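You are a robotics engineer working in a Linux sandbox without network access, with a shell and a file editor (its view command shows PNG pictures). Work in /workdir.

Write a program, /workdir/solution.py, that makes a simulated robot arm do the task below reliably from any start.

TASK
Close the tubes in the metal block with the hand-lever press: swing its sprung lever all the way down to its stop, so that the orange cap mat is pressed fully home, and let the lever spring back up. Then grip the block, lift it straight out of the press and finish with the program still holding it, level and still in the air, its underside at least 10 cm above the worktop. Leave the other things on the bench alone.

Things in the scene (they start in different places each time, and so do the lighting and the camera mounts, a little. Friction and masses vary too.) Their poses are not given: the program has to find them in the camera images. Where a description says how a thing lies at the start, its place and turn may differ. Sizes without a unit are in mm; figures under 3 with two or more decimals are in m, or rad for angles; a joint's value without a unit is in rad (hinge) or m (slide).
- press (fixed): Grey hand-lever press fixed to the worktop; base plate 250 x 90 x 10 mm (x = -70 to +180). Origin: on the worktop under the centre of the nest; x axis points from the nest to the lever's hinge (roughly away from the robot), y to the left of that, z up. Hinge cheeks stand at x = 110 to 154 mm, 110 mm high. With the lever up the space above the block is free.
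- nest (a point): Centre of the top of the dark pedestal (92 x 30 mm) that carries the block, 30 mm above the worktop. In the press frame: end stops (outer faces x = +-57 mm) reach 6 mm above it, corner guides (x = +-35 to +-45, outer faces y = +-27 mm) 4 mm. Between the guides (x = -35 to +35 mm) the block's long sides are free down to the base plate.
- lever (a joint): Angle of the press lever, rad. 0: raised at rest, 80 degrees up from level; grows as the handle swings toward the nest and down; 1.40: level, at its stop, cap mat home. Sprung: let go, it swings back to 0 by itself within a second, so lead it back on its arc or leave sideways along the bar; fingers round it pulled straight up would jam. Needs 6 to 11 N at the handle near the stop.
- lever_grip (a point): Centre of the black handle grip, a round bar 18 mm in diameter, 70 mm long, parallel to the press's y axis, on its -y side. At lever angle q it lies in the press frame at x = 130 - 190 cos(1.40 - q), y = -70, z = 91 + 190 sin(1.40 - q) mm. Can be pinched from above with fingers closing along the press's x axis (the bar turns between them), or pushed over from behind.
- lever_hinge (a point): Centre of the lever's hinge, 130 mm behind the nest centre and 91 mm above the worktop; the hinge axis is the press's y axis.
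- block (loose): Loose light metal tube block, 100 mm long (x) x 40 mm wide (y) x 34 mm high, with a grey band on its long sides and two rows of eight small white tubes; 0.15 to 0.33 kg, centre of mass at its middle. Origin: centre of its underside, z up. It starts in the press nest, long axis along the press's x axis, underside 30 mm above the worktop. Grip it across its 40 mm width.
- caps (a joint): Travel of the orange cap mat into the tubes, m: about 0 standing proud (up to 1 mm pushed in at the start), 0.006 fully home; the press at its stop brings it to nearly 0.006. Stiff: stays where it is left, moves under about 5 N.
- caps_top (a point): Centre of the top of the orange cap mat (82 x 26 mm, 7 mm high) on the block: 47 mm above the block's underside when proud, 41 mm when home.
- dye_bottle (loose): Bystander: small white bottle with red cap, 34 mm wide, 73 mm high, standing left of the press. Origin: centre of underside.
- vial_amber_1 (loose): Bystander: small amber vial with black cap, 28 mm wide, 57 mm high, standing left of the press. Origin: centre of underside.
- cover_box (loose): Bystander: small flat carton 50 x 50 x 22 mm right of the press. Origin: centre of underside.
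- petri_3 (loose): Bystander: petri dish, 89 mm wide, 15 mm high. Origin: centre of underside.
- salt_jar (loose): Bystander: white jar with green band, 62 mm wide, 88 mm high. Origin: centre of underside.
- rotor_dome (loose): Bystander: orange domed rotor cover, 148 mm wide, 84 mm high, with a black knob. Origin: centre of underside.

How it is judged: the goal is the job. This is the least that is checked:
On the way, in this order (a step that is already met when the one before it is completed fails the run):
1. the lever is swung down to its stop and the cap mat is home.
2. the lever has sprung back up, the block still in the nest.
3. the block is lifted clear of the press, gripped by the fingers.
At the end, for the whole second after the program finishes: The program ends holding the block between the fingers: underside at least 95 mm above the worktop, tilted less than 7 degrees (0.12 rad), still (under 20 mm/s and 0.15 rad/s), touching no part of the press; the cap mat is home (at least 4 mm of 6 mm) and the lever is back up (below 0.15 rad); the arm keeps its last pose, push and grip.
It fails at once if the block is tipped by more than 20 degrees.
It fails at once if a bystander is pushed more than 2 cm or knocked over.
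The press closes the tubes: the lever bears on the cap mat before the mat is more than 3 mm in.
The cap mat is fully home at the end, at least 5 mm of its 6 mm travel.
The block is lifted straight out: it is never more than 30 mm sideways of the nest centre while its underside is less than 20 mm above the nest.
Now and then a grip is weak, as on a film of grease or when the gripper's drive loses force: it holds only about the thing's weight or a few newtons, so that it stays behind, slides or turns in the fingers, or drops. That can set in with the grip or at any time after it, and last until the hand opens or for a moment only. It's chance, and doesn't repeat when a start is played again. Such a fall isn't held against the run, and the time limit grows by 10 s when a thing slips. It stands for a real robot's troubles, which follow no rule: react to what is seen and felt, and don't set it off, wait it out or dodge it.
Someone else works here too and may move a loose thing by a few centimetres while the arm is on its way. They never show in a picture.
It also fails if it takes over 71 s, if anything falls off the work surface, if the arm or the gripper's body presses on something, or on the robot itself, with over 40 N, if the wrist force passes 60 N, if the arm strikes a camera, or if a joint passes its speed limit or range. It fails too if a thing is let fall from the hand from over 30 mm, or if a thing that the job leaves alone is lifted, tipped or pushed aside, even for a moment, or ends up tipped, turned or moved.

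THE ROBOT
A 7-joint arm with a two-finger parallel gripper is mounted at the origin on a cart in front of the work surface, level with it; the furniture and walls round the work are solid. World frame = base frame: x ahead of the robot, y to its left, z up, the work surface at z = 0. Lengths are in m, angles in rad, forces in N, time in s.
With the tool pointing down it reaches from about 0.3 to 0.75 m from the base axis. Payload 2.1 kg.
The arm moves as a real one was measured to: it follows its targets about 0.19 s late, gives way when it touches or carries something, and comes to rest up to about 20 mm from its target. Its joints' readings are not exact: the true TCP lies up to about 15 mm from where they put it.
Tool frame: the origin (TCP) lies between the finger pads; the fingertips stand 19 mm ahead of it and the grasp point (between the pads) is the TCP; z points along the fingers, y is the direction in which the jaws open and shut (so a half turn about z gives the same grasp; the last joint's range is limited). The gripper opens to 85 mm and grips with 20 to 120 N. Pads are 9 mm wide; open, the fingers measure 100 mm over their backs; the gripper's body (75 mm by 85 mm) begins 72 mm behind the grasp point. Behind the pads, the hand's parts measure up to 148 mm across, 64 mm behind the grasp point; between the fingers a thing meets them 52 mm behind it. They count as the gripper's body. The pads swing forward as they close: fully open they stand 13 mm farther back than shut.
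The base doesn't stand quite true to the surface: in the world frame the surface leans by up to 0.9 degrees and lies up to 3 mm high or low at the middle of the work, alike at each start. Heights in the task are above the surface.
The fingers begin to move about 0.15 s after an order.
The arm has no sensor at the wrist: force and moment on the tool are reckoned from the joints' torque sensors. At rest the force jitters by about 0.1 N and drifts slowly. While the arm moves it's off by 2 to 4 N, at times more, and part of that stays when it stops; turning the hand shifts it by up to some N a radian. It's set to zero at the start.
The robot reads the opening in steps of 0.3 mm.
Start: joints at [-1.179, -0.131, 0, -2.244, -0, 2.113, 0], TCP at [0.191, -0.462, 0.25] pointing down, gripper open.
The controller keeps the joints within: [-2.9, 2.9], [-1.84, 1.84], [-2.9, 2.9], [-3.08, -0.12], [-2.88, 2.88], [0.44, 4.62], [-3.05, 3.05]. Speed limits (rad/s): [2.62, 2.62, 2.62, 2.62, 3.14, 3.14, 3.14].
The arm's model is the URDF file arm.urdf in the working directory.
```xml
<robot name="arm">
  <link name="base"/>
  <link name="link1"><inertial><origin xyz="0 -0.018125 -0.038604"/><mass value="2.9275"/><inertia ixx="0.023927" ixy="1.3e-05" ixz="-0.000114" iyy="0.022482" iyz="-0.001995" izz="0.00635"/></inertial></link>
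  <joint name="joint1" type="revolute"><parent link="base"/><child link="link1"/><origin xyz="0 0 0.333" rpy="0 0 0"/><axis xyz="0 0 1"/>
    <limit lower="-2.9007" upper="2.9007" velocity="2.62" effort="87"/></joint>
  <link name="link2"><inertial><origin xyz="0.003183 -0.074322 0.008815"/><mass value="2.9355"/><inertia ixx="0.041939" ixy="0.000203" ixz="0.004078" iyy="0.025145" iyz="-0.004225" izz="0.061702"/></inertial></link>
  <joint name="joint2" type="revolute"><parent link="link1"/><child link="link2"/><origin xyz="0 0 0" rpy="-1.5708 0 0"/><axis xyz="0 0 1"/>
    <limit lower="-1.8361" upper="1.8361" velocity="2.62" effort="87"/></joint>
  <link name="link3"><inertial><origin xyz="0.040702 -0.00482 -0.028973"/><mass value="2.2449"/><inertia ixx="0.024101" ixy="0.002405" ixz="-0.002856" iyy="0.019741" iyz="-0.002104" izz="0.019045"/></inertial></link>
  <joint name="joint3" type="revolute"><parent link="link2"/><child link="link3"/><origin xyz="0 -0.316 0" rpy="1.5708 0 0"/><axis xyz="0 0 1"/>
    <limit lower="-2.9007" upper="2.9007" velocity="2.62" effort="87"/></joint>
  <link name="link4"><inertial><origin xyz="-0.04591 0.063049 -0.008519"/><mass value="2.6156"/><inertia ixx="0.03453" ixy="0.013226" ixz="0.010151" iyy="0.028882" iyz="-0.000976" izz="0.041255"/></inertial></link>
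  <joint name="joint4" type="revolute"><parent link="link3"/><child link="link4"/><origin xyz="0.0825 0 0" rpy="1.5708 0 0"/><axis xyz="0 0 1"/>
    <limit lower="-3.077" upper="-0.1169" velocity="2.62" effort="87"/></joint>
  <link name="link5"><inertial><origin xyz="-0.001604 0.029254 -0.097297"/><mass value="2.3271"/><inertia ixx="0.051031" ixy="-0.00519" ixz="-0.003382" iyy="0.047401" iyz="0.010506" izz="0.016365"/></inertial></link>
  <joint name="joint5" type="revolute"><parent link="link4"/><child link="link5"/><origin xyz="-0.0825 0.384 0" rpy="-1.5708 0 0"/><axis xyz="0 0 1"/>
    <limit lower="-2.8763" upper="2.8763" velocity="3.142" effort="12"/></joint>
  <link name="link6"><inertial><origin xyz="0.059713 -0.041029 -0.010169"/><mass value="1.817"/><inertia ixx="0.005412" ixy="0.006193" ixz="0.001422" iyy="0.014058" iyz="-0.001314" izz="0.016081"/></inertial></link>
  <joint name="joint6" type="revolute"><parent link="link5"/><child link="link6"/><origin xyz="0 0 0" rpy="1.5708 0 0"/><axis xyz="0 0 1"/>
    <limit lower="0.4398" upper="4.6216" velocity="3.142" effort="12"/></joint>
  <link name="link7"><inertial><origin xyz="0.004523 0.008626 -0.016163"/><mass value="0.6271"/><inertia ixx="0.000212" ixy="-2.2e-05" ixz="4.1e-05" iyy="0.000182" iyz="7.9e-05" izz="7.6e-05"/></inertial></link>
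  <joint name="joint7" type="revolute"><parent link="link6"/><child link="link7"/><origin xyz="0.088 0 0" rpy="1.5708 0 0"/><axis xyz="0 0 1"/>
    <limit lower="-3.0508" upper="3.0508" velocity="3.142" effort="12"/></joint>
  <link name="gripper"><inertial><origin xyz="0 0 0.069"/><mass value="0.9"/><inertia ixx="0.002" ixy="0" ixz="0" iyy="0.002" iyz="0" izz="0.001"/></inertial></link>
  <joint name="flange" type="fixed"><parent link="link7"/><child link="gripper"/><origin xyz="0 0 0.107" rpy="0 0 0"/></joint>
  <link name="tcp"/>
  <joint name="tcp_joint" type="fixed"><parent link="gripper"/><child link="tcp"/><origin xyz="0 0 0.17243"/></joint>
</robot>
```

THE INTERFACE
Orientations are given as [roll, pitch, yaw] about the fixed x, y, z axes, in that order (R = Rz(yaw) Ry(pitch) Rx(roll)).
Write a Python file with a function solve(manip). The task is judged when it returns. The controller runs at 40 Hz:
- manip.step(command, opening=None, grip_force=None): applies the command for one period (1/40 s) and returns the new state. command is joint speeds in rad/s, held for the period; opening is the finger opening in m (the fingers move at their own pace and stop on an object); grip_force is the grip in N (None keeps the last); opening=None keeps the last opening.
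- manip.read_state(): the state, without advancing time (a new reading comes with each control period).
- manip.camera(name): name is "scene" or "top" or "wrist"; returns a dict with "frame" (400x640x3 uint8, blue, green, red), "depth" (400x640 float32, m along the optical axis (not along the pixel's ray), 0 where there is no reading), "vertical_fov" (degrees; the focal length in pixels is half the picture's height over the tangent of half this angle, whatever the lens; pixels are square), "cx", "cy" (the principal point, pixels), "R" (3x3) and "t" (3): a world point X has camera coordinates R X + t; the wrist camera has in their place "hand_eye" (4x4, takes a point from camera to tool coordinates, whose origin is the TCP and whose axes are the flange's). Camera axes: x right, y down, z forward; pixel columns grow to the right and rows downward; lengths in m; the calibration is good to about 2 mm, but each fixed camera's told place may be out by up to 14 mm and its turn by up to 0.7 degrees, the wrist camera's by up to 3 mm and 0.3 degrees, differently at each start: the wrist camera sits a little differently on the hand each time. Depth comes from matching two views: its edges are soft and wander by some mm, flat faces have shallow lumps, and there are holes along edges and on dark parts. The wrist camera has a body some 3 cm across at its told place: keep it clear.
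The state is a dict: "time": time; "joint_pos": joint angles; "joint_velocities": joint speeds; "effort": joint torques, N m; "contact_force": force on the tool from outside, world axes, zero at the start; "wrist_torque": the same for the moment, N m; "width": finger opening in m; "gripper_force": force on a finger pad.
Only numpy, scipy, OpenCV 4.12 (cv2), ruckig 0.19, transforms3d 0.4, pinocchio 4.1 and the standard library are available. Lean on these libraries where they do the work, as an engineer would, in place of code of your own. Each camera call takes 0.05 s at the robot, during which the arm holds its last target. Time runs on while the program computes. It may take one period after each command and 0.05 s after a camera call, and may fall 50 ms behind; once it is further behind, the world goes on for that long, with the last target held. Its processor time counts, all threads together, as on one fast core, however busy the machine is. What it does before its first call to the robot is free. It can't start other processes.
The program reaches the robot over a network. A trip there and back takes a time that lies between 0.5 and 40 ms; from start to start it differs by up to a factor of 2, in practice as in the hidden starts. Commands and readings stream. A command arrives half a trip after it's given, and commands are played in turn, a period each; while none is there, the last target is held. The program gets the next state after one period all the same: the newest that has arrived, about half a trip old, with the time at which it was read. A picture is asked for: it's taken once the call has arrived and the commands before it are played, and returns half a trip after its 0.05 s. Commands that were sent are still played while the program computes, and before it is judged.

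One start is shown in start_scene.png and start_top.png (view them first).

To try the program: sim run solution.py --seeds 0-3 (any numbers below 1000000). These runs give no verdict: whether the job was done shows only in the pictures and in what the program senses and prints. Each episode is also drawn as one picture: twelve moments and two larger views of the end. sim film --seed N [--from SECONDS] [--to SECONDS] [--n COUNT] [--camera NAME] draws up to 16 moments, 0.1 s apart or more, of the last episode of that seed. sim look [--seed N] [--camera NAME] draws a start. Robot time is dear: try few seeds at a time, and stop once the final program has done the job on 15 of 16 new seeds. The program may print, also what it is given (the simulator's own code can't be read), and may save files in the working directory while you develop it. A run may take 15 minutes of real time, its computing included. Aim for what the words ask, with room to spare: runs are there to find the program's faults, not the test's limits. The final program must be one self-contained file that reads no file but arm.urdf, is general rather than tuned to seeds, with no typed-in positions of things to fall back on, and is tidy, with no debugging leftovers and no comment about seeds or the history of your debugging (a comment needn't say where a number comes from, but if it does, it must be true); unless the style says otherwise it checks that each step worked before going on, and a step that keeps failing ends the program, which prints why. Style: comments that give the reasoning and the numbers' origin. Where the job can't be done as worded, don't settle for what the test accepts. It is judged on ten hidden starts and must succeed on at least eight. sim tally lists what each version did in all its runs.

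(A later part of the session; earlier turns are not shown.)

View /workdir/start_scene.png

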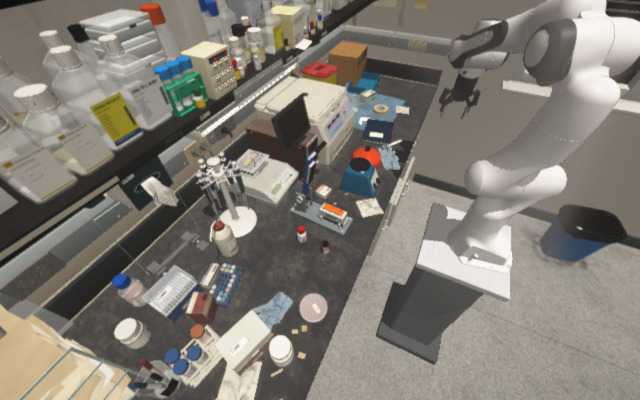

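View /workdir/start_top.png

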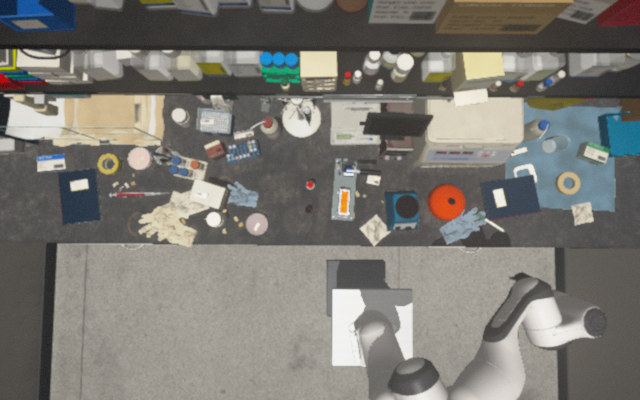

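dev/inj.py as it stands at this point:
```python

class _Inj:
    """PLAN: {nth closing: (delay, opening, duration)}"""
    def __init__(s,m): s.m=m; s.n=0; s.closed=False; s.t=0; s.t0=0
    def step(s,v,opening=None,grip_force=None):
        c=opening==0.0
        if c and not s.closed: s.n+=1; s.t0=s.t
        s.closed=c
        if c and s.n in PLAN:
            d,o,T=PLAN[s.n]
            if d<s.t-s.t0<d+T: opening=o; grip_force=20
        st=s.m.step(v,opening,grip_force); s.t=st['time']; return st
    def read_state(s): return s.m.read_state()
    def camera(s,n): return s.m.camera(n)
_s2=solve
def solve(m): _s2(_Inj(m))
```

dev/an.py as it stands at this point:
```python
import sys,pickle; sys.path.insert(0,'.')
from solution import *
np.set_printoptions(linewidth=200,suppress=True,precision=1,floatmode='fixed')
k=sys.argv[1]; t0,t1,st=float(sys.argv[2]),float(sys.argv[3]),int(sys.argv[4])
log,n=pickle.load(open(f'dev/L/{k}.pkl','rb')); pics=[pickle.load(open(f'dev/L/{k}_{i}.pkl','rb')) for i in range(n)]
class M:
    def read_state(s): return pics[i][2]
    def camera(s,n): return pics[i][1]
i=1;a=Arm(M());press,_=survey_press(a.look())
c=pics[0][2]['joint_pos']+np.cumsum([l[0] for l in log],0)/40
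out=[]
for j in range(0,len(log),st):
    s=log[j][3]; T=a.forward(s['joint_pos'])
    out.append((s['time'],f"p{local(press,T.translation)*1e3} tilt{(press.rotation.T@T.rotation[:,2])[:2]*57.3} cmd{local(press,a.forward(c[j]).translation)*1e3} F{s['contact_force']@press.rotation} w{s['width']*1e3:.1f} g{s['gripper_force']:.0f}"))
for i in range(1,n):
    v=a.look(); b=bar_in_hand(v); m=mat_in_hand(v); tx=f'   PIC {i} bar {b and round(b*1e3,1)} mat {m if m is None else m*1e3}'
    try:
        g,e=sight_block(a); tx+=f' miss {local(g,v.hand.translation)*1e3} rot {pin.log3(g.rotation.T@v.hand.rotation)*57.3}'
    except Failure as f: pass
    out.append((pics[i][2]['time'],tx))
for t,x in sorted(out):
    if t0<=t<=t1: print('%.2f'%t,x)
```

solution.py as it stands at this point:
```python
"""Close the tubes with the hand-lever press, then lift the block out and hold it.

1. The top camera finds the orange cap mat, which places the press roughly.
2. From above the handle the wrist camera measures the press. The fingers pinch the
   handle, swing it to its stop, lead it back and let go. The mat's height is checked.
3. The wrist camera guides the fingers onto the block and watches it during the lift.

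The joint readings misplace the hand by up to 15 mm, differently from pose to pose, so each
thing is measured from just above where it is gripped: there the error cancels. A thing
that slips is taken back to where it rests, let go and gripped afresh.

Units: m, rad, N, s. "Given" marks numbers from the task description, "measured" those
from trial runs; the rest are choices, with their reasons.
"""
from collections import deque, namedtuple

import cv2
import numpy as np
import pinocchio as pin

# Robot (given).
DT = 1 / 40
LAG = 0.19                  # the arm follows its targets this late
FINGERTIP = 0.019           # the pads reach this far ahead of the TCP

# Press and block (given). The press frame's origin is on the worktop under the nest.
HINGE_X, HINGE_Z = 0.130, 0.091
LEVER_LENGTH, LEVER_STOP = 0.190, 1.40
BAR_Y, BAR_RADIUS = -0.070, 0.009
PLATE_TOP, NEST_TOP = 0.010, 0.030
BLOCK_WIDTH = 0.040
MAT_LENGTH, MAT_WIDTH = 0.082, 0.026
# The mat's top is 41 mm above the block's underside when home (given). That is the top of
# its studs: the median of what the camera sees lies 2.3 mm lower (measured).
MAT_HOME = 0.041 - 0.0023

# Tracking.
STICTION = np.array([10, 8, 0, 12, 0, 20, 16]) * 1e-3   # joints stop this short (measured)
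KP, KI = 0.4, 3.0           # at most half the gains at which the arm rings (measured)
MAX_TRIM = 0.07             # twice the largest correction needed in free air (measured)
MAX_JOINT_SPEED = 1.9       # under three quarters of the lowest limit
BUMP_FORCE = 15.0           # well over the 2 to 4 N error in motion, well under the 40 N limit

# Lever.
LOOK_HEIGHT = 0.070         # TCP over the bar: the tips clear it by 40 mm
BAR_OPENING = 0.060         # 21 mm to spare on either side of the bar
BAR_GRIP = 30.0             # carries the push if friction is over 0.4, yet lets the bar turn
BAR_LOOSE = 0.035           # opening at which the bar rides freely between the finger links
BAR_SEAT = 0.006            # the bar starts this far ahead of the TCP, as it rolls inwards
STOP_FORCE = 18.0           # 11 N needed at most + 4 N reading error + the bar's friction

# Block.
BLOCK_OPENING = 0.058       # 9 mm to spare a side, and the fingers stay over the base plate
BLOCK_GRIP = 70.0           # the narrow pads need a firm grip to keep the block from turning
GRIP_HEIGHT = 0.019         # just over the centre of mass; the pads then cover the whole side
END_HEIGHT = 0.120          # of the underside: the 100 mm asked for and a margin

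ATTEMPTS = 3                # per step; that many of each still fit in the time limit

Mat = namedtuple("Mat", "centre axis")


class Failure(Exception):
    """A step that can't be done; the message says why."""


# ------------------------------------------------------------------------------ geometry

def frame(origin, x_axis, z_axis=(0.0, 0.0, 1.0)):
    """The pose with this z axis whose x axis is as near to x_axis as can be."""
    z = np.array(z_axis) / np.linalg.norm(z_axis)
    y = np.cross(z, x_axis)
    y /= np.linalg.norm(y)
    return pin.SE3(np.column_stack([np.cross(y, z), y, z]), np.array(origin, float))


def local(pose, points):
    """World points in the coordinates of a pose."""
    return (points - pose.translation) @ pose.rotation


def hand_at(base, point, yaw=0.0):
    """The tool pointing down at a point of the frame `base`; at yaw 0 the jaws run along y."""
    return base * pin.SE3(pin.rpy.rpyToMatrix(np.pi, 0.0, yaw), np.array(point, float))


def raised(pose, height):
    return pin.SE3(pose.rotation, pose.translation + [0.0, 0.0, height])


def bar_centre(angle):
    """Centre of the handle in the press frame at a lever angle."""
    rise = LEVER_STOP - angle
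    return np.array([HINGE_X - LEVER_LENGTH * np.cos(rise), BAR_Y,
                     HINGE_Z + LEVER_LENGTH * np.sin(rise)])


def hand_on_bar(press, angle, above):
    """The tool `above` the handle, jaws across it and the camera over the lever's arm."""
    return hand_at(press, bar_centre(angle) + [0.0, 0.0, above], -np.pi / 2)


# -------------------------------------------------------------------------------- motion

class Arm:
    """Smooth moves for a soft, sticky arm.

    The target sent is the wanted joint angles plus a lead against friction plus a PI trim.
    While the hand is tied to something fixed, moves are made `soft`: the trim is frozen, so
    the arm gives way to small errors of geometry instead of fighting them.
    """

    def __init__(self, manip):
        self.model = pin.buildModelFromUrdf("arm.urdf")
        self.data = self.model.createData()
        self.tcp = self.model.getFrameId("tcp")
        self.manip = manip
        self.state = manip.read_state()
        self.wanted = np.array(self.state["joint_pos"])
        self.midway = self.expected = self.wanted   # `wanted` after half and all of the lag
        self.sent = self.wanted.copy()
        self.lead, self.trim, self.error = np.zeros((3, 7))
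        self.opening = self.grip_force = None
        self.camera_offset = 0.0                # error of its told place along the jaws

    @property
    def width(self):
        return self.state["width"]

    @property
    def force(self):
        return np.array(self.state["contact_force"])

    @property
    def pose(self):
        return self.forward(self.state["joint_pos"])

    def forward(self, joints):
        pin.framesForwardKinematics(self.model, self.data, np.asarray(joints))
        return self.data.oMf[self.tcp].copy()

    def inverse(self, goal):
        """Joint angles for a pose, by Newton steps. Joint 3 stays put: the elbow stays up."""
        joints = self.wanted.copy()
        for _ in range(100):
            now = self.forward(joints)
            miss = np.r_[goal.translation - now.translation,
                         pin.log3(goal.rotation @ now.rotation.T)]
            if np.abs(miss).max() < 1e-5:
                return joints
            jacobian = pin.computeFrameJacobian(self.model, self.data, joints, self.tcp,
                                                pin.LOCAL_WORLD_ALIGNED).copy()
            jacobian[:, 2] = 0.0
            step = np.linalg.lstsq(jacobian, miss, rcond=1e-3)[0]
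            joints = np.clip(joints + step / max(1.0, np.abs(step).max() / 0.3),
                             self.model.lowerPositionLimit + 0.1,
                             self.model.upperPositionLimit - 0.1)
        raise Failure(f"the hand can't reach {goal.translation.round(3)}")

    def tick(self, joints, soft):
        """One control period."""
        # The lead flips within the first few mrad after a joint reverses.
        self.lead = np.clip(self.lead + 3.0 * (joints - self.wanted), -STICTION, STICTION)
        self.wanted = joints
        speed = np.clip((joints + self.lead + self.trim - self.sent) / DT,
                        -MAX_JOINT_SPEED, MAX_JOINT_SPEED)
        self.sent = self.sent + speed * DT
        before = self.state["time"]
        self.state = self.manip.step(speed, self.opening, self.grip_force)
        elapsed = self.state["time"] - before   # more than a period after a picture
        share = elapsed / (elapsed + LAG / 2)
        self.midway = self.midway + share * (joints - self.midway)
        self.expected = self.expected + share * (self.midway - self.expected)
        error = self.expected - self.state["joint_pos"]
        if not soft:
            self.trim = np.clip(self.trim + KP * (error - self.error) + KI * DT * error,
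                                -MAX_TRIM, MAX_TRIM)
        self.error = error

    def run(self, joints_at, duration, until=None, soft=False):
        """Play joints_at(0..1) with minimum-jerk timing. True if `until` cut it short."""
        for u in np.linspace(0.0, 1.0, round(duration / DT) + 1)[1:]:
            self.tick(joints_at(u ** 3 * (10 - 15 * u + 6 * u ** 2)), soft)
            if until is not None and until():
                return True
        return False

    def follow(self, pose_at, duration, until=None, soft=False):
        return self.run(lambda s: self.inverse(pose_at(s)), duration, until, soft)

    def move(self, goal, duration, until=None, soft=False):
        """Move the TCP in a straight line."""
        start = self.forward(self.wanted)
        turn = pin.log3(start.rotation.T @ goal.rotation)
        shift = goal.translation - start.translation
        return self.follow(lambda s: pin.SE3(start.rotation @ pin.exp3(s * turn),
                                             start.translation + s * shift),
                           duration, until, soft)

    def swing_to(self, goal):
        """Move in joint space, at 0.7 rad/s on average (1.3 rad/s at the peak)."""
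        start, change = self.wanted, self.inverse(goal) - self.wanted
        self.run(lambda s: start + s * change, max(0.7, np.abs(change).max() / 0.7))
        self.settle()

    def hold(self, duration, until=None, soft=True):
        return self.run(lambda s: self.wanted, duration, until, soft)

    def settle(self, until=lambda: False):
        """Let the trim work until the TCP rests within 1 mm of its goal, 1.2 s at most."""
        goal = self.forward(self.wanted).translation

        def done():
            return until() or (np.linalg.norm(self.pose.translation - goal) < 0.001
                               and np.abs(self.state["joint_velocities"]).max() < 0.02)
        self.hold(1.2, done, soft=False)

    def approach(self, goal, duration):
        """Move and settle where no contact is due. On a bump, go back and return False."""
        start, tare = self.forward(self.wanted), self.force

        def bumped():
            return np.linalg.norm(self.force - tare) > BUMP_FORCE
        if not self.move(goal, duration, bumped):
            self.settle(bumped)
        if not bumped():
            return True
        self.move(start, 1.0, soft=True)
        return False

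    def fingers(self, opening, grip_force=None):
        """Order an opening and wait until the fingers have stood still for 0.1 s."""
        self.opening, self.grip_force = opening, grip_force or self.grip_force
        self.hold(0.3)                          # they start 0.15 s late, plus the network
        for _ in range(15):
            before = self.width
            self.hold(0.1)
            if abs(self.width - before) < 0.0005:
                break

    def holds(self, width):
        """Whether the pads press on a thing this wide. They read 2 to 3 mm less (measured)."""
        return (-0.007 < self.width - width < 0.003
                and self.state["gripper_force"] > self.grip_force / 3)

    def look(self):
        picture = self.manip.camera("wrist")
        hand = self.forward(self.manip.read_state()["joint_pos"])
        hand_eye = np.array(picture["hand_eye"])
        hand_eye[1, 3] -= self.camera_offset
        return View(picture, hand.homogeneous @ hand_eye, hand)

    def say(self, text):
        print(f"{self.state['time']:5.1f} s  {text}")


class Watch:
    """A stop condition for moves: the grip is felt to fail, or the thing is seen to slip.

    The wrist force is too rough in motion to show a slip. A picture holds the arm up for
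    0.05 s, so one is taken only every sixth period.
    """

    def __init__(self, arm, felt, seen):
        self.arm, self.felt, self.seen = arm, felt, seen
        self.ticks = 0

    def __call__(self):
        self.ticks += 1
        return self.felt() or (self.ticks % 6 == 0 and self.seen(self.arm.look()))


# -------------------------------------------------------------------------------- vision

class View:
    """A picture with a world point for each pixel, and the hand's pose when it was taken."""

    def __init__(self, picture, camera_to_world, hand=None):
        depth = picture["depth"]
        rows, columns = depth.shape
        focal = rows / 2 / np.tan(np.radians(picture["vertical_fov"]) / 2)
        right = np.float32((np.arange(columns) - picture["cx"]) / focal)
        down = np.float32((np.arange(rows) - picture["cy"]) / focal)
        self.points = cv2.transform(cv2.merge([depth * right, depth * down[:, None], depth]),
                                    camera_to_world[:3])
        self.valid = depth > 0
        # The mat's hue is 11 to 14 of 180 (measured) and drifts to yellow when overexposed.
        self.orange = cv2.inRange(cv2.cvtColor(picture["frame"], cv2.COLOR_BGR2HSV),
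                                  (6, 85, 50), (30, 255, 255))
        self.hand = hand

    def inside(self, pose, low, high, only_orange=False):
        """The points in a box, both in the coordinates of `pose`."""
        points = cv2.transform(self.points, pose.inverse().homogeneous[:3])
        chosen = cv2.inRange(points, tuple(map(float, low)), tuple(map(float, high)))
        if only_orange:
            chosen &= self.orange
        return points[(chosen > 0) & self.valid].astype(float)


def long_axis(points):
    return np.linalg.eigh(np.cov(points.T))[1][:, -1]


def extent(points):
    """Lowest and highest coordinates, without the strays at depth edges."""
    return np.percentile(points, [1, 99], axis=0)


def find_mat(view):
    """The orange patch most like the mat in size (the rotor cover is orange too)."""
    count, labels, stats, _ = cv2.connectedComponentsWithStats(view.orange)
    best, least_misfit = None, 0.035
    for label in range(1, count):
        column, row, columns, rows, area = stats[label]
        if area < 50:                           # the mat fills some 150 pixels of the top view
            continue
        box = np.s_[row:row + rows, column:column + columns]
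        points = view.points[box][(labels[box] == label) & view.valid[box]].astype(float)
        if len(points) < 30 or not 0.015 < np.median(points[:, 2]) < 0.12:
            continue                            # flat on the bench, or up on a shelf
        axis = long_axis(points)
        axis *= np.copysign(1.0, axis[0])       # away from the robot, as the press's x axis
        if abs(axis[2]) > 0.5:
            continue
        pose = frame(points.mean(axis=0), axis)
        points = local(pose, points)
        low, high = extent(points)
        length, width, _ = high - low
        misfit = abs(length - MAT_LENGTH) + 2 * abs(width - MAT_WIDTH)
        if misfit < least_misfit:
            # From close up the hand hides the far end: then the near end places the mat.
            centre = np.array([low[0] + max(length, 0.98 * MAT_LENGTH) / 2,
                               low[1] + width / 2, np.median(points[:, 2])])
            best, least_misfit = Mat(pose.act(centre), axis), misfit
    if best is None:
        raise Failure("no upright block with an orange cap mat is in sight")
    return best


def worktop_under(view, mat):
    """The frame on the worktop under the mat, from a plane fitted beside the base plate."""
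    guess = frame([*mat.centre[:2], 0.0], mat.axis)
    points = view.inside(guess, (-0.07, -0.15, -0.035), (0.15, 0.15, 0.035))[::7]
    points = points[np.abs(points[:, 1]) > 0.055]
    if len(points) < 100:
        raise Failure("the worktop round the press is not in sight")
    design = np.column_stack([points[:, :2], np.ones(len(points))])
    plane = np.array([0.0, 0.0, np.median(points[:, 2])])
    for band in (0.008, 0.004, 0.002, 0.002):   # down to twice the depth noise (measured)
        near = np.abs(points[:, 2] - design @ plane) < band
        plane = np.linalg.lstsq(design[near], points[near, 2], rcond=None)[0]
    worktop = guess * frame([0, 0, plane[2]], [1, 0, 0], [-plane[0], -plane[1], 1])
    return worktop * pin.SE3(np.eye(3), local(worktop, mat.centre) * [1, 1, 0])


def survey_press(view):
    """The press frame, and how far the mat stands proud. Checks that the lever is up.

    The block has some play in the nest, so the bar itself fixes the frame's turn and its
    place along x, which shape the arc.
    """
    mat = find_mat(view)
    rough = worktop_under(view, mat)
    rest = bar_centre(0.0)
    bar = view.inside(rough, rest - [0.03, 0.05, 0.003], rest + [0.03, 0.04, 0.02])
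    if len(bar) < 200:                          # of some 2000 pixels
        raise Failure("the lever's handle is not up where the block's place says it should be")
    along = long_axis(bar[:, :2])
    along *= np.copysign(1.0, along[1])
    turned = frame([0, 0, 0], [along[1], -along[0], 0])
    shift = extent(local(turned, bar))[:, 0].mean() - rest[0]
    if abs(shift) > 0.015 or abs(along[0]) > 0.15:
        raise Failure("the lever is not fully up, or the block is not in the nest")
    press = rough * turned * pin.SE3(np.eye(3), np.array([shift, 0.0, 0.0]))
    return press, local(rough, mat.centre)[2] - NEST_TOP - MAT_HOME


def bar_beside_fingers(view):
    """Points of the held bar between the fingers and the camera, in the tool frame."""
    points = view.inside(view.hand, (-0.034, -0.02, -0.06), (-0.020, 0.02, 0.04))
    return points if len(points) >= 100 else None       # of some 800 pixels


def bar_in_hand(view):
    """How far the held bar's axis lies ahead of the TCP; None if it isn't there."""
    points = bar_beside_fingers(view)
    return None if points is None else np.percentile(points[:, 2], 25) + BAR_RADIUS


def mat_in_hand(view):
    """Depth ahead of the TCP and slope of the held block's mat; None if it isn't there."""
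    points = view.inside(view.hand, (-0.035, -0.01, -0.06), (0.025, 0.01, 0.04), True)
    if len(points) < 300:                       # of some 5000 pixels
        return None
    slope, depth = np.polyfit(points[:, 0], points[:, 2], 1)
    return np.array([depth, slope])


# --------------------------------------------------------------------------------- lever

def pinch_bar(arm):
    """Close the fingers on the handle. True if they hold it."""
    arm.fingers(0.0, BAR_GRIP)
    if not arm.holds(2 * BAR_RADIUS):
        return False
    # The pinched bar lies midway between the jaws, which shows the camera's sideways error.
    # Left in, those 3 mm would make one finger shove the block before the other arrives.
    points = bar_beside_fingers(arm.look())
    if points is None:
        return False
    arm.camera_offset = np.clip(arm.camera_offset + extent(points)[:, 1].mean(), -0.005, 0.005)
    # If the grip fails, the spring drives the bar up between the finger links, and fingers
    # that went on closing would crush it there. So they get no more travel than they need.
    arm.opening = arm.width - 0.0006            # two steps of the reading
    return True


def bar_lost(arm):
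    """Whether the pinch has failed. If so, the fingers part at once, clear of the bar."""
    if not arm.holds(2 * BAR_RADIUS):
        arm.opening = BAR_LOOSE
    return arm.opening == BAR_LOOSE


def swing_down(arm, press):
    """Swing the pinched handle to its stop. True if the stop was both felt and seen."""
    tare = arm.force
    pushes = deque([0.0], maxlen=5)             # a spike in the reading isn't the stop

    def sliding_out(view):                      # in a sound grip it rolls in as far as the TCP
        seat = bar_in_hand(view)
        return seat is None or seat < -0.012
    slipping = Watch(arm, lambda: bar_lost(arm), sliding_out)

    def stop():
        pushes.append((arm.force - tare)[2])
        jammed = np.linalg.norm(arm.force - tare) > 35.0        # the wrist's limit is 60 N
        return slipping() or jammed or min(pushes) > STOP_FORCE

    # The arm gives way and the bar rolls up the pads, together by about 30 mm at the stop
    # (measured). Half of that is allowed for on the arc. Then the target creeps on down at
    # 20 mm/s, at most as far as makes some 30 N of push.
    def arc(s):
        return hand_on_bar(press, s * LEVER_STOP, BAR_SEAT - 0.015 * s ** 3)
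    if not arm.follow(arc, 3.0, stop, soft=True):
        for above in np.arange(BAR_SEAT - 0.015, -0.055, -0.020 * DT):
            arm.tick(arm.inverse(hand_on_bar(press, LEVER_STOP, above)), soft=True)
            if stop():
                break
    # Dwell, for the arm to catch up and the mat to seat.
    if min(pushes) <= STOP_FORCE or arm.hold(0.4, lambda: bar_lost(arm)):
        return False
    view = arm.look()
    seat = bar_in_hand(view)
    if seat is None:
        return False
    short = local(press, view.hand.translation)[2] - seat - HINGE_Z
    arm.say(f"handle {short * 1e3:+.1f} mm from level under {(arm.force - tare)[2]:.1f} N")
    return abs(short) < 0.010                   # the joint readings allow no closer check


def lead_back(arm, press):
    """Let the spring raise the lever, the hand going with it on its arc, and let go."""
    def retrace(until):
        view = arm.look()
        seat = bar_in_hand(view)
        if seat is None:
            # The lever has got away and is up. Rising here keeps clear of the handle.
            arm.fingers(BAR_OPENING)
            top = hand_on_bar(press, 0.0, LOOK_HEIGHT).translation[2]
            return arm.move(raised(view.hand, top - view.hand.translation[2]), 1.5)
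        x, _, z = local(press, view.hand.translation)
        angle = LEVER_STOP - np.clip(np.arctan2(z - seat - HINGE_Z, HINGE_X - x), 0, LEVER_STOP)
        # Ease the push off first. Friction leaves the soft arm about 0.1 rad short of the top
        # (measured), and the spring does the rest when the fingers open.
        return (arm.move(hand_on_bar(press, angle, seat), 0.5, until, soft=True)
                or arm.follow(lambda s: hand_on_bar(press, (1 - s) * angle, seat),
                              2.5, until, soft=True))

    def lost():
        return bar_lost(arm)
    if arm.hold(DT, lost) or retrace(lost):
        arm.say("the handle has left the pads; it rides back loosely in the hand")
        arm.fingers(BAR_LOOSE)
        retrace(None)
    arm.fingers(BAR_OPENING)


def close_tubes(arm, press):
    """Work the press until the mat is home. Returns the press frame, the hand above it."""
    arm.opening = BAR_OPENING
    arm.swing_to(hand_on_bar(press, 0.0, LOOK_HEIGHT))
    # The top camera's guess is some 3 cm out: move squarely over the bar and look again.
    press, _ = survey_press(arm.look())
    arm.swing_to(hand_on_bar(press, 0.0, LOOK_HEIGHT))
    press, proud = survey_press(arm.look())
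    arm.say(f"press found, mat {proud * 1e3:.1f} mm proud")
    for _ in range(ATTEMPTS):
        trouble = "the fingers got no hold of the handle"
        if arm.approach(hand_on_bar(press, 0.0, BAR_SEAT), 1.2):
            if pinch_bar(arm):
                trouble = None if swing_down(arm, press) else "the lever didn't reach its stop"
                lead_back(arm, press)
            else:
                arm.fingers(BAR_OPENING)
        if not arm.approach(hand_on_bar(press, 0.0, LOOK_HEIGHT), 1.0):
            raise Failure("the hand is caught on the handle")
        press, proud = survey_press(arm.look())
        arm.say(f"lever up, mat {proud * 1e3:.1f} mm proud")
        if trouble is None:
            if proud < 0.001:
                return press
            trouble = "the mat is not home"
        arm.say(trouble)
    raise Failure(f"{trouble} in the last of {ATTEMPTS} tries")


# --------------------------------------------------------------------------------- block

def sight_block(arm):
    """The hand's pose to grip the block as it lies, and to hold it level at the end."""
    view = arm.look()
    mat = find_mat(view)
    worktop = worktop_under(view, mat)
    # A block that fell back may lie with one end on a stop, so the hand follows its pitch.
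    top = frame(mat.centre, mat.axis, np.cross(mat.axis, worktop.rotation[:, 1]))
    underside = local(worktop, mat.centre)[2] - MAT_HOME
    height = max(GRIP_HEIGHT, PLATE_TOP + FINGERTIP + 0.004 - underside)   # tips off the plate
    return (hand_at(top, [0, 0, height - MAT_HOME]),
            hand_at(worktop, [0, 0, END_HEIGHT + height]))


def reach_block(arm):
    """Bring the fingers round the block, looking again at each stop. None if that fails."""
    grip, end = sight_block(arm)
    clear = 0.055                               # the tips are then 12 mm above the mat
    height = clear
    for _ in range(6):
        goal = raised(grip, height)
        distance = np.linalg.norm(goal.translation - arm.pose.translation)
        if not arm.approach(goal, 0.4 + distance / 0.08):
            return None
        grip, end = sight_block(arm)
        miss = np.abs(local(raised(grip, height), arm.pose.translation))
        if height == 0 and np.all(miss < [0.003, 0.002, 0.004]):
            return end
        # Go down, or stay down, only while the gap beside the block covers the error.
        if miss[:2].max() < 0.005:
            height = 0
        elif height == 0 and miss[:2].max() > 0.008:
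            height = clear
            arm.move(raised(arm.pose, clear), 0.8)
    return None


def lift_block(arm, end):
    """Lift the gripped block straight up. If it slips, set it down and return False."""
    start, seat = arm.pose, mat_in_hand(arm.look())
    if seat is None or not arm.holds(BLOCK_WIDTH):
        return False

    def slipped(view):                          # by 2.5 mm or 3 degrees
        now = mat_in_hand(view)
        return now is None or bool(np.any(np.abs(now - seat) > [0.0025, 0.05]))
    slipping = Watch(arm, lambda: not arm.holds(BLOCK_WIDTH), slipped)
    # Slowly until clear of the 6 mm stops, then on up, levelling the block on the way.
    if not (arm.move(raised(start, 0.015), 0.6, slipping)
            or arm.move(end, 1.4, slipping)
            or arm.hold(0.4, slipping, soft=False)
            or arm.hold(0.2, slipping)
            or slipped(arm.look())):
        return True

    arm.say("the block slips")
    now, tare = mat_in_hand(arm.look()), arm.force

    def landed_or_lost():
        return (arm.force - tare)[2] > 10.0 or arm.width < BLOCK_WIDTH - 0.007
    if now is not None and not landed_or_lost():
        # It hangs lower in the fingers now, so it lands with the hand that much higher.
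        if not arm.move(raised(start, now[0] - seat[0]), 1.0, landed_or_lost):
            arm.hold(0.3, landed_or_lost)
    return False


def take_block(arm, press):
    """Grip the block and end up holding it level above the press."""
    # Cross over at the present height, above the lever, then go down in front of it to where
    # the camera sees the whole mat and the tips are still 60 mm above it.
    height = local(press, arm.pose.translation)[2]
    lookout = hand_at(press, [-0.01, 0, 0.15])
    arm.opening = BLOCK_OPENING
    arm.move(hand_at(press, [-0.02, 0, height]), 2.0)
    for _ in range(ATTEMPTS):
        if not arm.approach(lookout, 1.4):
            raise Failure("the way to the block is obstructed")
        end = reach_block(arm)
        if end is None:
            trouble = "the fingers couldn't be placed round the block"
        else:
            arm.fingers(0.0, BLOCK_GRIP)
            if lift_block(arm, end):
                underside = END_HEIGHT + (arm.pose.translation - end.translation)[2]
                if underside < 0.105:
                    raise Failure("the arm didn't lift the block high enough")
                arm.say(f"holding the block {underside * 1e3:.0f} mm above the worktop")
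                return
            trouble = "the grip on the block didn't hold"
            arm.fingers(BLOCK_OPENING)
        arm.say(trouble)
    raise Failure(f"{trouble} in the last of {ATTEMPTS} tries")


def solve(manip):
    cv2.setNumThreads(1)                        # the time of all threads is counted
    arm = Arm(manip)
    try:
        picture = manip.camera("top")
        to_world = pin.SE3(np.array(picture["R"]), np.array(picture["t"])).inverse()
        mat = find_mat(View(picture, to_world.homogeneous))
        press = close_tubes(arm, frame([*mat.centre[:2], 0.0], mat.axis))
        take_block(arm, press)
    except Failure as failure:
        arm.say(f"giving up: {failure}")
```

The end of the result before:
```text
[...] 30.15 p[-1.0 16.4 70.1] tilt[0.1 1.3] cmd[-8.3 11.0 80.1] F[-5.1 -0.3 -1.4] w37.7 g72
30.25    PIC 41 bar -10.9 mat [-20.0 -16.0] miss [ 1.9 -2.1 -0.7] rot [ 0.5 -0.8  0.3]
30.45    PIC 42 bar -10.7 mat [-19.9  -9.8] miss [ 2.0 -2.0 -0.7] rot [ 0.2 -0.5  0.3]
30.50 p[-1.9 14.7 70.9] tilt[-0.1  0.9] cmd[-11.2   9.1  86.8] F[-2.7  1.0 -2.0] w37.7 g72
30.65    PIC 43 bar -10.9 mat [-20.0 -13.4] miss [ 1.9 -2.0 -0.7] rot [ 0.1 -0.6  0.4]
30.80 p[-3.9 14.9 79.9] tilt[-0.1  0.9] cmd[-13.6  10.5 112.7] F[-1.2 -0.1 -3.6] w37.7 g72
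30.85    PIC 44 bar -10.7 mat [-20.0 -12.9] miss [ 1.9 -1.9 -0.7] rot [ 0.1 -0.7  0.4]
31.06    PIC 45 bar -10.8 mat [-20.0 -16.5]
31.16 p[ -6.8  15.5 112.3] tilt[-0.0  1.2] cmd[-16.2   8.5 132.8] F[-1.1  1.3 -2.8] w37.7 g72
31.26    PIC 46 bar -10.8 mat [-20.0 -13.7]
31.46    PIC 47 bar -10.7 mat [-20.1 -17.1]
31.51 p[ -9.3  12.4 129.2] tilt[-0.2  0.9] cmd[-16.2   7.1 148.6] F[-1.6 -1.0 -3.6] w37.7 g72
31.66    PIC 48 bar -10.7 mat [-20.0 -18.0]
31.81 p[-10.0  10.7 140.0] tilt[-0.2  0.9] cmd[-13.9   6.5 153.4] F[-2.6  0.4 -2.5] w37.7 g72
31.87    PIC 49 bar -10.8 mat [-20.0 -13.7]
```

```bash
cd /workdir; python3 - <<'E'
s=open('solution.py').read()
def r(a,b):
    global s
    assert s.count(a)>=1,a
    s=s.replace(a,b)
r('''def find_mat(view):
    """The orange patch most like the mat in size (the rotor cover is orange too)."""''','''def find_mat(view, press=None):
    """The orange patch most like the mat in size (the rotor cover is orange too)."""''')
r('''        axis = long_axis(points)
''','''        if press is not None and np.hypot(*local(press, points.mean(axis=0))[:2]) > 0.12:
            continue                            # farther than the block could have fallen
        axis = long_axis(points)
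''')
r("def survey_press(view):","def survey_press(view, guess):")
r("    mat = find_mat(view)\n    rough","    mat = find_mat(view, guess)\n    rough")
r("survey_press(arm.look())","survey_press(arm.look(), press)")
r("    mat = find_mat(view)\n    worktop","    mat = find_mat(view, press)\n    worktop")
r("sight_block(arm)","sight_block(arm, press)"); r("reach_block(arm)","reach_block(arm, press)")
open('solution.py','w').write(s)
E
sed -i 's/c=opening==0.0/c=opening is not None and opening<.02/' dev/inj.py; sed -i 's/survey_press(a.look())/survey_press(a.look(),None)/; s/sight_block(a)/sight_block(a,press)/' dev/an.py
rm dev/L/*
(cat solution.py dev/rec.py dev/inj.py; echo "PLAN={1:(4.6,.019,.4),3:(2.0,.0403,99)}") > dev/run.py; sim run dev/run.py --seeds 7
(cat solution.py dev/rec.py dev/inj.py; echo "PLAN={1:(6.3,.019,.15),2:(2.6,.043,.4)}") > dev/run.py; sim run dev/run.py --seeds 8
```

```text
seed 7: stopped at 14.97 s: the force at the wrist passed 60 N (14.97 s)
  peaks (forces smoothed over 0.04 s; joint_speed as a share of its limit): {'wrist_N': 63.0, 'joint_speed': 0.41}
  printed:
      6.5 s  press found, mat 6.2 mm proud
     13.1 s  the handle has left the pads; it rides back loosely in the hand
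    log 51673
seed 7 drawn, picture: /workdir/pics/film_15_7.png
1 run
seed 8: stopped at 15.03 s: the force at the wrist passed 60 N (15.03 s)
  peaks (forces smoothed over 0.04 s; joint_speed as a share of its limit): {'wrist_N': 62.05, 'joint_speed': 0.41}
  printed:
      5.3 s  press found, mat 5.0 mm proud
     13.0 s  handle +1.5 mm from level under 21.7 N
     13.2 s  the handle has left the pads; it rides back loosely in the hand
    log 64733
seed 8 drawn, picture: /workdir/pics/film_16_8.png
1 run
```

```bash
cd /workdir; python3 dev/an.py 51673 12.8 15 3; echo; python3 dev/an.py 64733 12.8 16 4; python3 - <<'E'
import pickle,cv2,numpy as np
rows=[]
for k in (51673,64733):
    _,n=pickle.load(open(f'/workdir/dev/L/{k}.pkl','rb'))
    for i in ((n-2,n-1) if k==51673 else (n-1,)):
        c=pickle.load(open(f'/workdir/dev/L/{k}_{i}.pkl','rb'))[1]
        h=cv2.applyColorMap(np.clip(c['depth']/.26*255,0,255).astype('uint8'),cv2.COLORMAP_TURBO);h[c['depth']==0]=0
        rows.append(np.hstack([c['frame'],h]))
cv2.imwrite('/workdir/dev/a.png',np.vstack(rows))
E
```

View /workdir/dev/a.png

```text
12.84 p[-69.1 -61.5 101.2] tilt[0.8 0.9] cmd[-69.2 -67.4  81.6] F[-3.0  0.1 11.1] w15.9 g39
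12.92 p[-69.1 -61.5 100.7] tilt[0.8 0.9] cmd[-69.2 -67.5  81.5] F[-3.3  0.2 11.3] w15.9 g39
12.97    PIC 23 bar -0.5 mat None
13.04 p[-69.1 -61.5 100.3] tilt[0.8 0.9] cmd[-69.1 -67.5  80.5] F[-4.1 -0.6 11.9] w15.9 g39
13.12 p[-68.4 -61.9  98.9] tilt[0.8 0.9] cmd[-69.0 -67.5  80.0] F[ 3.5 -1.6  6.1] w19.0 g2
13.19 p[-65.4 -63.1  95.5] tilt[0.8 0.9] cmd[-69.0 -67.5  80.0] F[ 8.8 -2.7  3.3] w19.0 g1
13.27 p[-61.6 -64.6  91.4] tilt[0.8 0.9] cmd[-69.0 -67.5  80.0] F[ 4.6 -4.4  9.6] w25.1 g0
13.34 p[-61.2 -66.0  88.2] tilt[0.7 0.7] cmd[-69.0 -67.5  80.0] F[ 0.6 -0.8  3.0] w34.6 g0
13.42 p[-62.1 -66.2  86.8] tilt[0.6 0.5] cmd[-69.0 -67.5  80.0] F[ 2.4 -1.0  4.5] w34.9 g0
13.49 p[-62.4 -66.2  86.6] tilt[0.6 0.5] cmd[-69.0 -67.5  80.0] F[ 2.3 -1.8  5.9] w34.9 g0
13.54    PIC 24 bar None mat None
13.62 p[-62.4 -66.2  86.6] tilt[0.6 0.5] cmd[-69.0 -67.5  80.0] F[ 2.2 -1.9  5.7] w34.9 g0
13.69 p[-62.4 -66.2  86.6] tilt[0.6 0.5] cmd[-69.0 -67.5  80.0] F[ 1.9 -2.2  5.8] w34.9 g0
13.77 p[-62.4 -66.2  86.6] tilt[0.6 0.5] cmd[-69.0 -67.5  80.0] F[ 1.8 -2.3  5.9] w44.6 g0
13.84 p[-62.4 -66.2  86.6] tilt[0.6 0.5] cmd[-69.0 -67.5  80.0] F[ 1.8 -2.2  6.0] w55.8 g0
13.92 p[-62.4 -66.2  86.6] tilt[0.6 0.5] cmd[-69.0 -67.5  80.0] F[ 1.9 -2.1  5.7] w60.0 g0
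13.99 p[-62.4 -66.2  86.6] tilt[0.6 0.5] cmd[-69.0 -67.5  80.0] F[ 2.0 -1.9  5.5] w60.0 g0
14.07 p[-62.4 -66.2  86.6] tilt[0.6 0.5] cmd[-69.0 -67.5  80.1] F[ 2.1 -1.9  5.4] w60.0 g0
14.14 p[-62.4 -66.2  86.6] tilt[0.6 0.5] cmd[-68.5 -68.3  81.5] F[ 2.1 -2.1  5.3] w60.0 g0
14.22 p[-62.4 -66.2  86.6] tilt[0.6 0.5] cmd[-68.7 -70.8  87.6] F[ 1.9 -2.3  5.5] w60.0 g0
14.29 p[-62.4 -66.2  86.6] tilt[0.6 0.5] cmd[-68.9 -72.3  93.7] F[ 2.1 -2.6  5.6] w60.0 g0
14.37 p[-62.4 -66.3  87.1] tilt[0.6 0.5] cmd[-65.5 -68.1 107.8] F[ 2.0 -2.3  2.6] w60.0 g0
14.44 p[-62.0 -66.1  89.8] tilt[0.6 0.4] cmd[-63.6 -66.5 124.9] F[ 2.3 -2.5  1.7] w60.0 g0
14.52 p[-60.6 -64.6  97.1] tilt[0.6 0.3] cmd[-63.7 -68.1 143.8] F[ 1.0 -1.2  1.3] w60.0 g0
14.59 p[-58.7 -62.8 109.4] tilt[0.6 0.2] cmd[-64.3 -70.3 165.1] F[-0.7 -0.7 -0.1] w60.0 g0
14.67 p[-57.0 -62.0 126.2] tilt[0.7 0.0] cmd[-65.2 -72.4 188.2] F[ 7.8 -1.7  0.0] w60.0 g0
14.74 p[-54.6 -62.3 146.6] tilt[ 0.8 -0.0] cmd[-66.4 -73.9 212.1] F[ 5.3 -1.2 -1.3] w60.0 g0
14.82 p[-46.2 -63.6 167.7] tilt[1.6 0.2] cmd[-68.1 -74.4 236.3] F[ 23.1   8.8 -12.4] w60.0 g9
14.89 p[-32.0 -65.7 184.5] tilt[1.9 0.8] cmd[-78.8 -75.2 263.0] F[ 18.2   2.3 -11.5] w60.0 g7

12.88 p[-63.1 -58.7  92.0] tilt[1.1 0.6] cmd[-64.1 -69.4  63.5] F[-9.6  2.2 21.1] w15.9 g42
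12.98 p[-63.1 -58.7  92.0] tilt[1.1 0.6] cmd[-64.1 -69.4  63.5] F[-9.6  2.3 21.1] w15.9 g42
13.07    PIC 30 bar -0.2 mat None
13.14    PIC 31 bar -0.2 mat None
13.19 p[-61.7 -59.5  88.8] tilt[1.3 0.7] cmd[-64.1 -69.4  63.6] F[3.4 4.0 3.2] w19.0 g2
13.29 p[-56.1 -63.1  81.4] tilt[1.9 0.8] cmd[-64.1 -69.4  63.6] F[6.6 5.4 2.2] w19.0 g0
13.39 p[-55.8 -66.5  73.8] tilt[1.6 0.6] cmd[-64.1 -69.4  63.6] F[-1.3  3.6  3.1] w26.2 g0
13.49 p[-58.0 -67.2  69.6] tilt[1.1 0.5] cmd[-64.1 -69.4  63.6] F[0.1 2.0 3.8] w34.9 g0
13.62    PIC 32 bar None mat None
13.64 p[-58.4 -67.3  69.0] tilt[1.0 0.4] cmd[-64.1 -69.4  63.6] F[-0.6  2.8  5.5] w34.9 g0
13.74 p[-58.4 -67.3  69.0] tilt[1.0 0.4] cmd[-64.1 -69.4  63.6] F[-0.6  3.0  4.8] w34.9 g0
13.84 p[-58.4 -67.3  69.0] tilt[1.0 0.4] cmd[-64.1 -69.4  63.6] F[-0.6  3.5  5.0] w44.6 g0
13.94 p[-58.4 -67.3  69.0] tilt[1.0 0.4] cmd[-64.1 -69.4  63.6] F[-0.5  3.6  4.9] w59.1 g0
14.04 p[-58.4 -67.3  69.0] tilt[1.0 0.4] cmd[-64.1 -69.4  63.6] F[-0.1  3.8  4.8] w60.0 g0
14.14 p[-58.4 -67.3  69.0] tilt[1.0 0.4] cmd[-64.1 -69.4  63.7] F[-0.4  3.7  4.8] w60.0 g0
14.24 p[-58.4 -67.3  69.0] tilt[1.0 0.4] cmd[-64.4 -70.8  67.6] F[-0.3  3.7  4.6] w60.0 g0
14.34 p[-58.3 -67.3  69.0] tilt[1.0 0.4] cmd[-69.6 -73.8  73.2] F[0.1 3.4 4.6] w60.0 g0
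14.44 p[-59.6 -67.9  69.4] tilt[0.7 0.3] cmd[-64.9 -72.4  89.7] F[1.0 3.7 3.5] w60.0 g0
14.54 p[-59.8 -68.4  74.1] tilt[0.3 0.1] cmd[-59.0 -69.9 116.5] F[-0.7  2.8  1.2] w60.0 g0
14.64 p[-55.5 -67.9  87.9] tilt[ 0.3 -0.0] cmd[-60.9 -70.5 145.5] F[0.2 1.3 2.5] w60.0 g0
14.74 p[-50.8 -67.8 111.1] tilt[ 0.4 -0.1] cmd[-64.1 -72.3 177.7] F[1.2 1.5 0.1] w60.0 g0
14.84 p[-48.1 -68.7 141.5] tilt[ 0.6 -0.2] cmd[-66.9 -73.3 211.2] F[ 3.6  3.4 -2.2] w60.0 g0
14.94 p[-31.9 -69.6 173.3] tilt[3.2 0.2] cmd[-72.9 -73.8 244.3] F[ 29.2  10.4 -19.9] w60.0 g13
```

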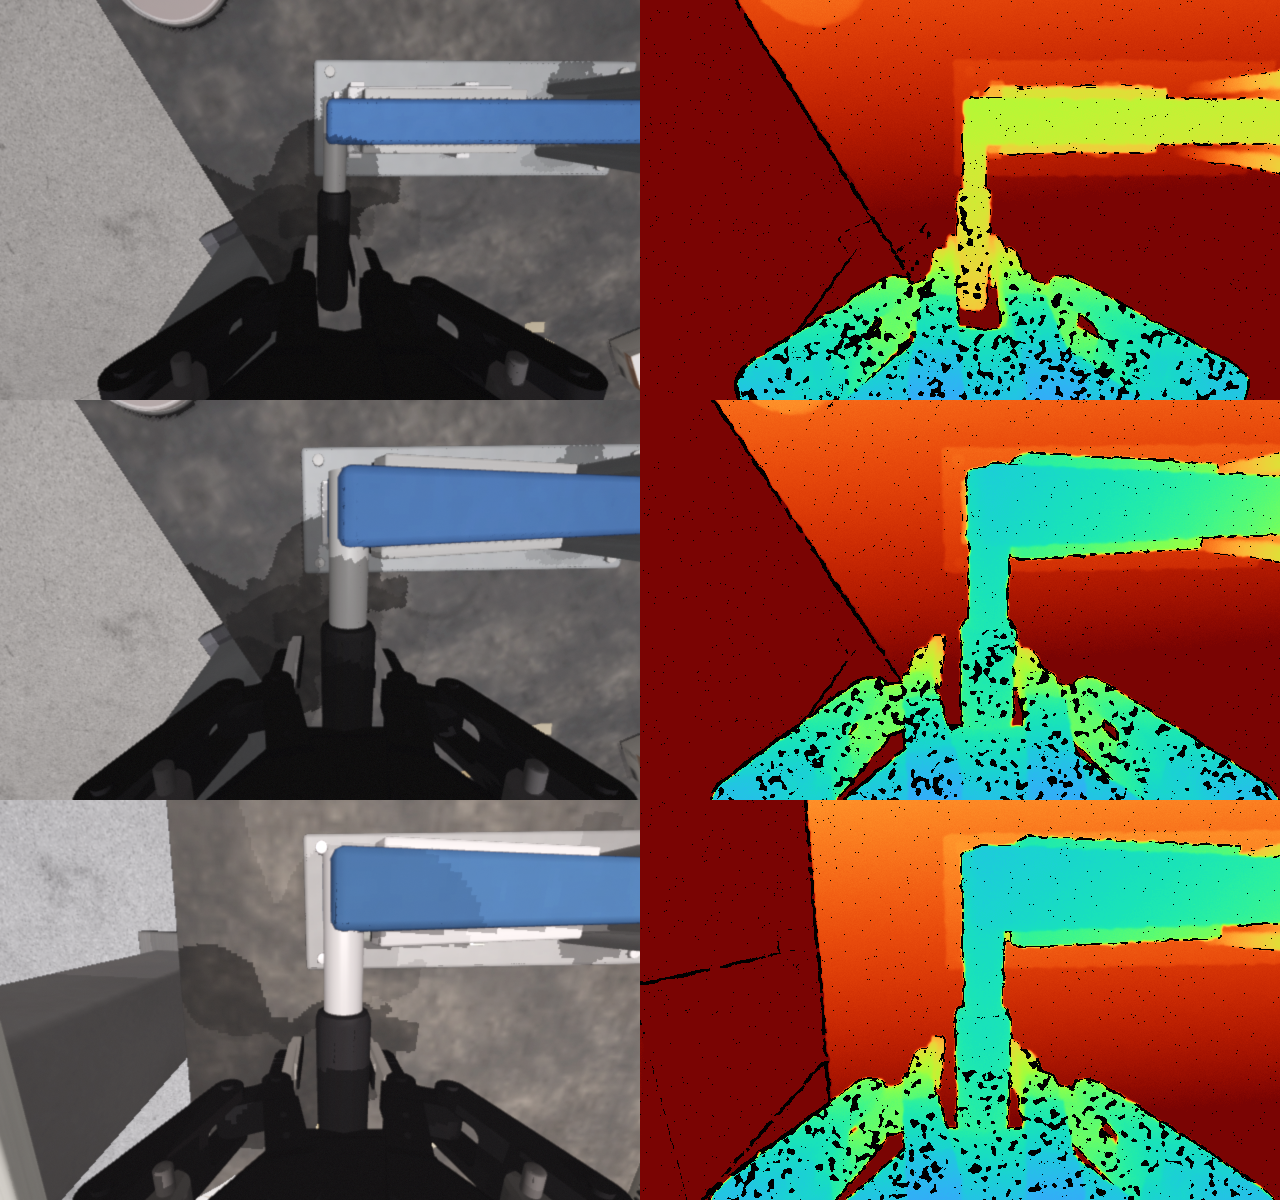

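```bash
cd /workdir; python3 - <<'E'
s=open('solution.py').read()
def r(a,b):
    global s
    assert s.count(a)==1,a
    s=s.replace(a,b)
r('''    points = view.inside(view.hand, (-0.034, -0.02, -0.06), (-0.020, 0.02, 0.04))
''','''    # Against the palm its top is 61 mm behind the TCP (measured); the body begins at 72 mm.
    points = view.inside(view.hand, (-0.034, -0.02, -0.067), (-0.020, 0.02, 0.04))
''')
a=s.index("def lead_back"); b=s.index("def close_tubes")
s=s[:a]+'''def lead_back(arm, press, tare):
    """Let the spring raise the lever, the hand going with it on its arc, and let go."""
    def retrace(pinched):
        """True if the pinch failed on the way."""
        def stop():
            if np.linalg.norm(arm.force - tare) > JAM_FORCE:
                raise Failure("the lever jams on its way back")
            return lost()

        def lost():
            return pinched and bar_lost(arm)
        view = arm.look()
        seat = bar_in_hand(view)
        x, _, z = local(press, view.hand.translation)
        if seat is None:
            # The handle seems to have got away. Rise slowly, feeling for it all the same.
            arm.fingers(BAR_OPENING)
            if not arm.approach(raised(view.hand, bar_centre(0.0)[2] + LOOK_HEIGHT - z), 4.0):
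                raise Failure("the hand is caught on the handle")
            return False
        angle = LEVER_STOP - np.clip(np.arctan2(z - seat - HINGE_Z, HINGE_X - x), 0, LEVER_STOP)
        # Ease the push off first. Friction leaves the soft arm a little short of the top, and
        # the spring does the rest when the fingers open.
        return (arm.move(hand_on_bar(press, angle, seat), 0.5, lost, soft=True)
                or arm.follow(lambda s: hand_on_bar(press, (1 - s) * angle, seat),
                              2.5, stop, soft=True))

    if bar_lost(arm) or retrace(pinched=True):
        arm.say("the handle has left the pads; it rides back loosely in the hand")
        arm.fingers(BAR_LOOSE)
        retrace(pinched=False)
    arm.fingers(BAR_OPENING)


'''+s[b:]
r('''def swing_down(arm, press):''','''def swing_down(arm, press, tare):''')
r('''    tare = arm.force
    pushes''','''    pushes''')
r("> 35.0        # the wrist's limit is 60 N","> JAM_FORCE")
r("\n# Block.\n","JAM_FORCE = 35.0            # more than a sound swing takes, well under the wrist's 60 N limit\n\n# Block.\n")
r('''                trouble = None if swing_down(arm, press) else "the lever didn't reach its stop"
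                lead_back(arm, press)
''','''                tare = arm.force
                at_stop = swing_down(arm, press, tare)
                trouble = None if at_stop else "the lever didn't reach its stop"
                lead_back(arm, press, tare)
''')
r('''    arm.say(f"handle {short''','''    arm.hold(DT)                                # feel the grip again before the next picture
    arm.say(f"handle {short''')
open('solution.py','w').write(s)
E
python3 - <<'E'
import sys,pickle; sys.path.insert(0,'/workdir')
from solution import *
for k in (51673,64733):
    _,n=pickle.load(open(f'dev/L/{k}.pkl','rb'))
    for i in (2,3,15,n-2,n-1):
        p=pickle.load(open(f'dev/L/{k}_{i}.pkl','rb'))
        class M:
            def read_state(s): return p[2]
            def camera(s,n): return p[1]
        v=Arm(M()).look(); P=v.inside(v.hand,(-.034,-.02,-.09),(-.02,.02,.04))
        print(k,i,len(P),len(P) and np.percentile(P[:,2],[0,5,25,50,95]).round(4),bar_in_hand(v))
E
```

```bash
cd /workdir; rm dev/L/*
(cat solution.py dev/rec.py dev/inj.py; echo "PLAN={1:(4.6,.019,.4),3:(2.0,.0403,99)}") > dev/run.py; sim run dev/run.py --seeds 7
(cat solution.py dev/rec.py dev/inj.py; echo "PLAN={1:(6.3,.019,.15),2:(2.6,.043,.4)}") > dev/run.py; sim run dev/run.py --seeds 8
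```

```text
51673 2 0 0 None
51673 3 619 [-0.0046 -0.0037 -0.0027 -0.0019  0.0071] 0.006253003995865583
51673 15 683 [-0.0062 -0.0051 -0.0044 -0.0035  0.0064] 0.004622100541368126
51673 23 721 [-0.0117 -0.0104 -0.0095 -0.0087  0.0077] -0.0005215057954192168
51673 24 1634 [-0.0742 -0.0732 -0.0724 -0.0715 -0.0595] -0.056118927508592605
64733 2 0 0 None
64733 3 668 [-0.0026 -0.0019 -0.0011 -0.0004  0.011 ] 0.007861635365756228
64733 15 668 [-0.0046 -0.0036 -0.0029 -0.0022  0.0038] 0.006131235140841454
64733 31 785 [-0.0115 -0.01   -0.0092 -0.0084  0.0014] -0.0001847209259867675
64733 32 1835 [-0.0748 -0.0737 -0.0729 -0.0721 -0.0645] -0.05645600481331348
```

```text
seed 7: ran (65.22 s, 0.3 s of it while the program computed)
  peaks (forces smoothed over 0.04 s; joint_speed as a share of its limit): {'wrist_N': 21.94, 'joint_speed': 0.41}
  printed:
      6.5 s  press found, mat 6.2 mm proud
     13.1 s  the handle has left the pads; it rides back loosely in the hand
     19.0 s  lever up, mat 3.0 mm proud
     19.0 s  the lever didn't reach its stop
     27.6 s  handle +3.5 mm from level under 21.8 N
     33.4 s  lever up, mat 0.0 mm proud
     42.6 s  the fingers couldn't be placed round the block
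     51.9 s  the block slips
     52.9 s  the grip on the block didn't hold
     63.6 s  holding the block 121 mm above the worktop
    log 51673
seed 7 drawn, picture: /workdir/pics/film_17_7.png
1 run
seed 8: ran (43.54 s, 0.17 s of it while the program computed)
  peaks (forces smoothed over 0.04 s; joint_speed as a share of its limit): {'wrist_N': 22.88, 'joint_speed': 0.41}
  printed:
      5.3 s  press found, mat 5.0 mm proud
     13.1 s  handle +1.5 mm from level under 21.7 N
     13.2 s  the handle has left the pads; it rides back loosely in the hand
     18.9 s  lever up, mat -0.1 mm proud
     30.1 s  the block slips
     31.2 s  the grip on the block didn't hold
     42.0 s  holding the block 120 mm above the worktop
    log 64733
seed 8 drawn, picture: /workdir/pics/film_18_8.png
1 run
```

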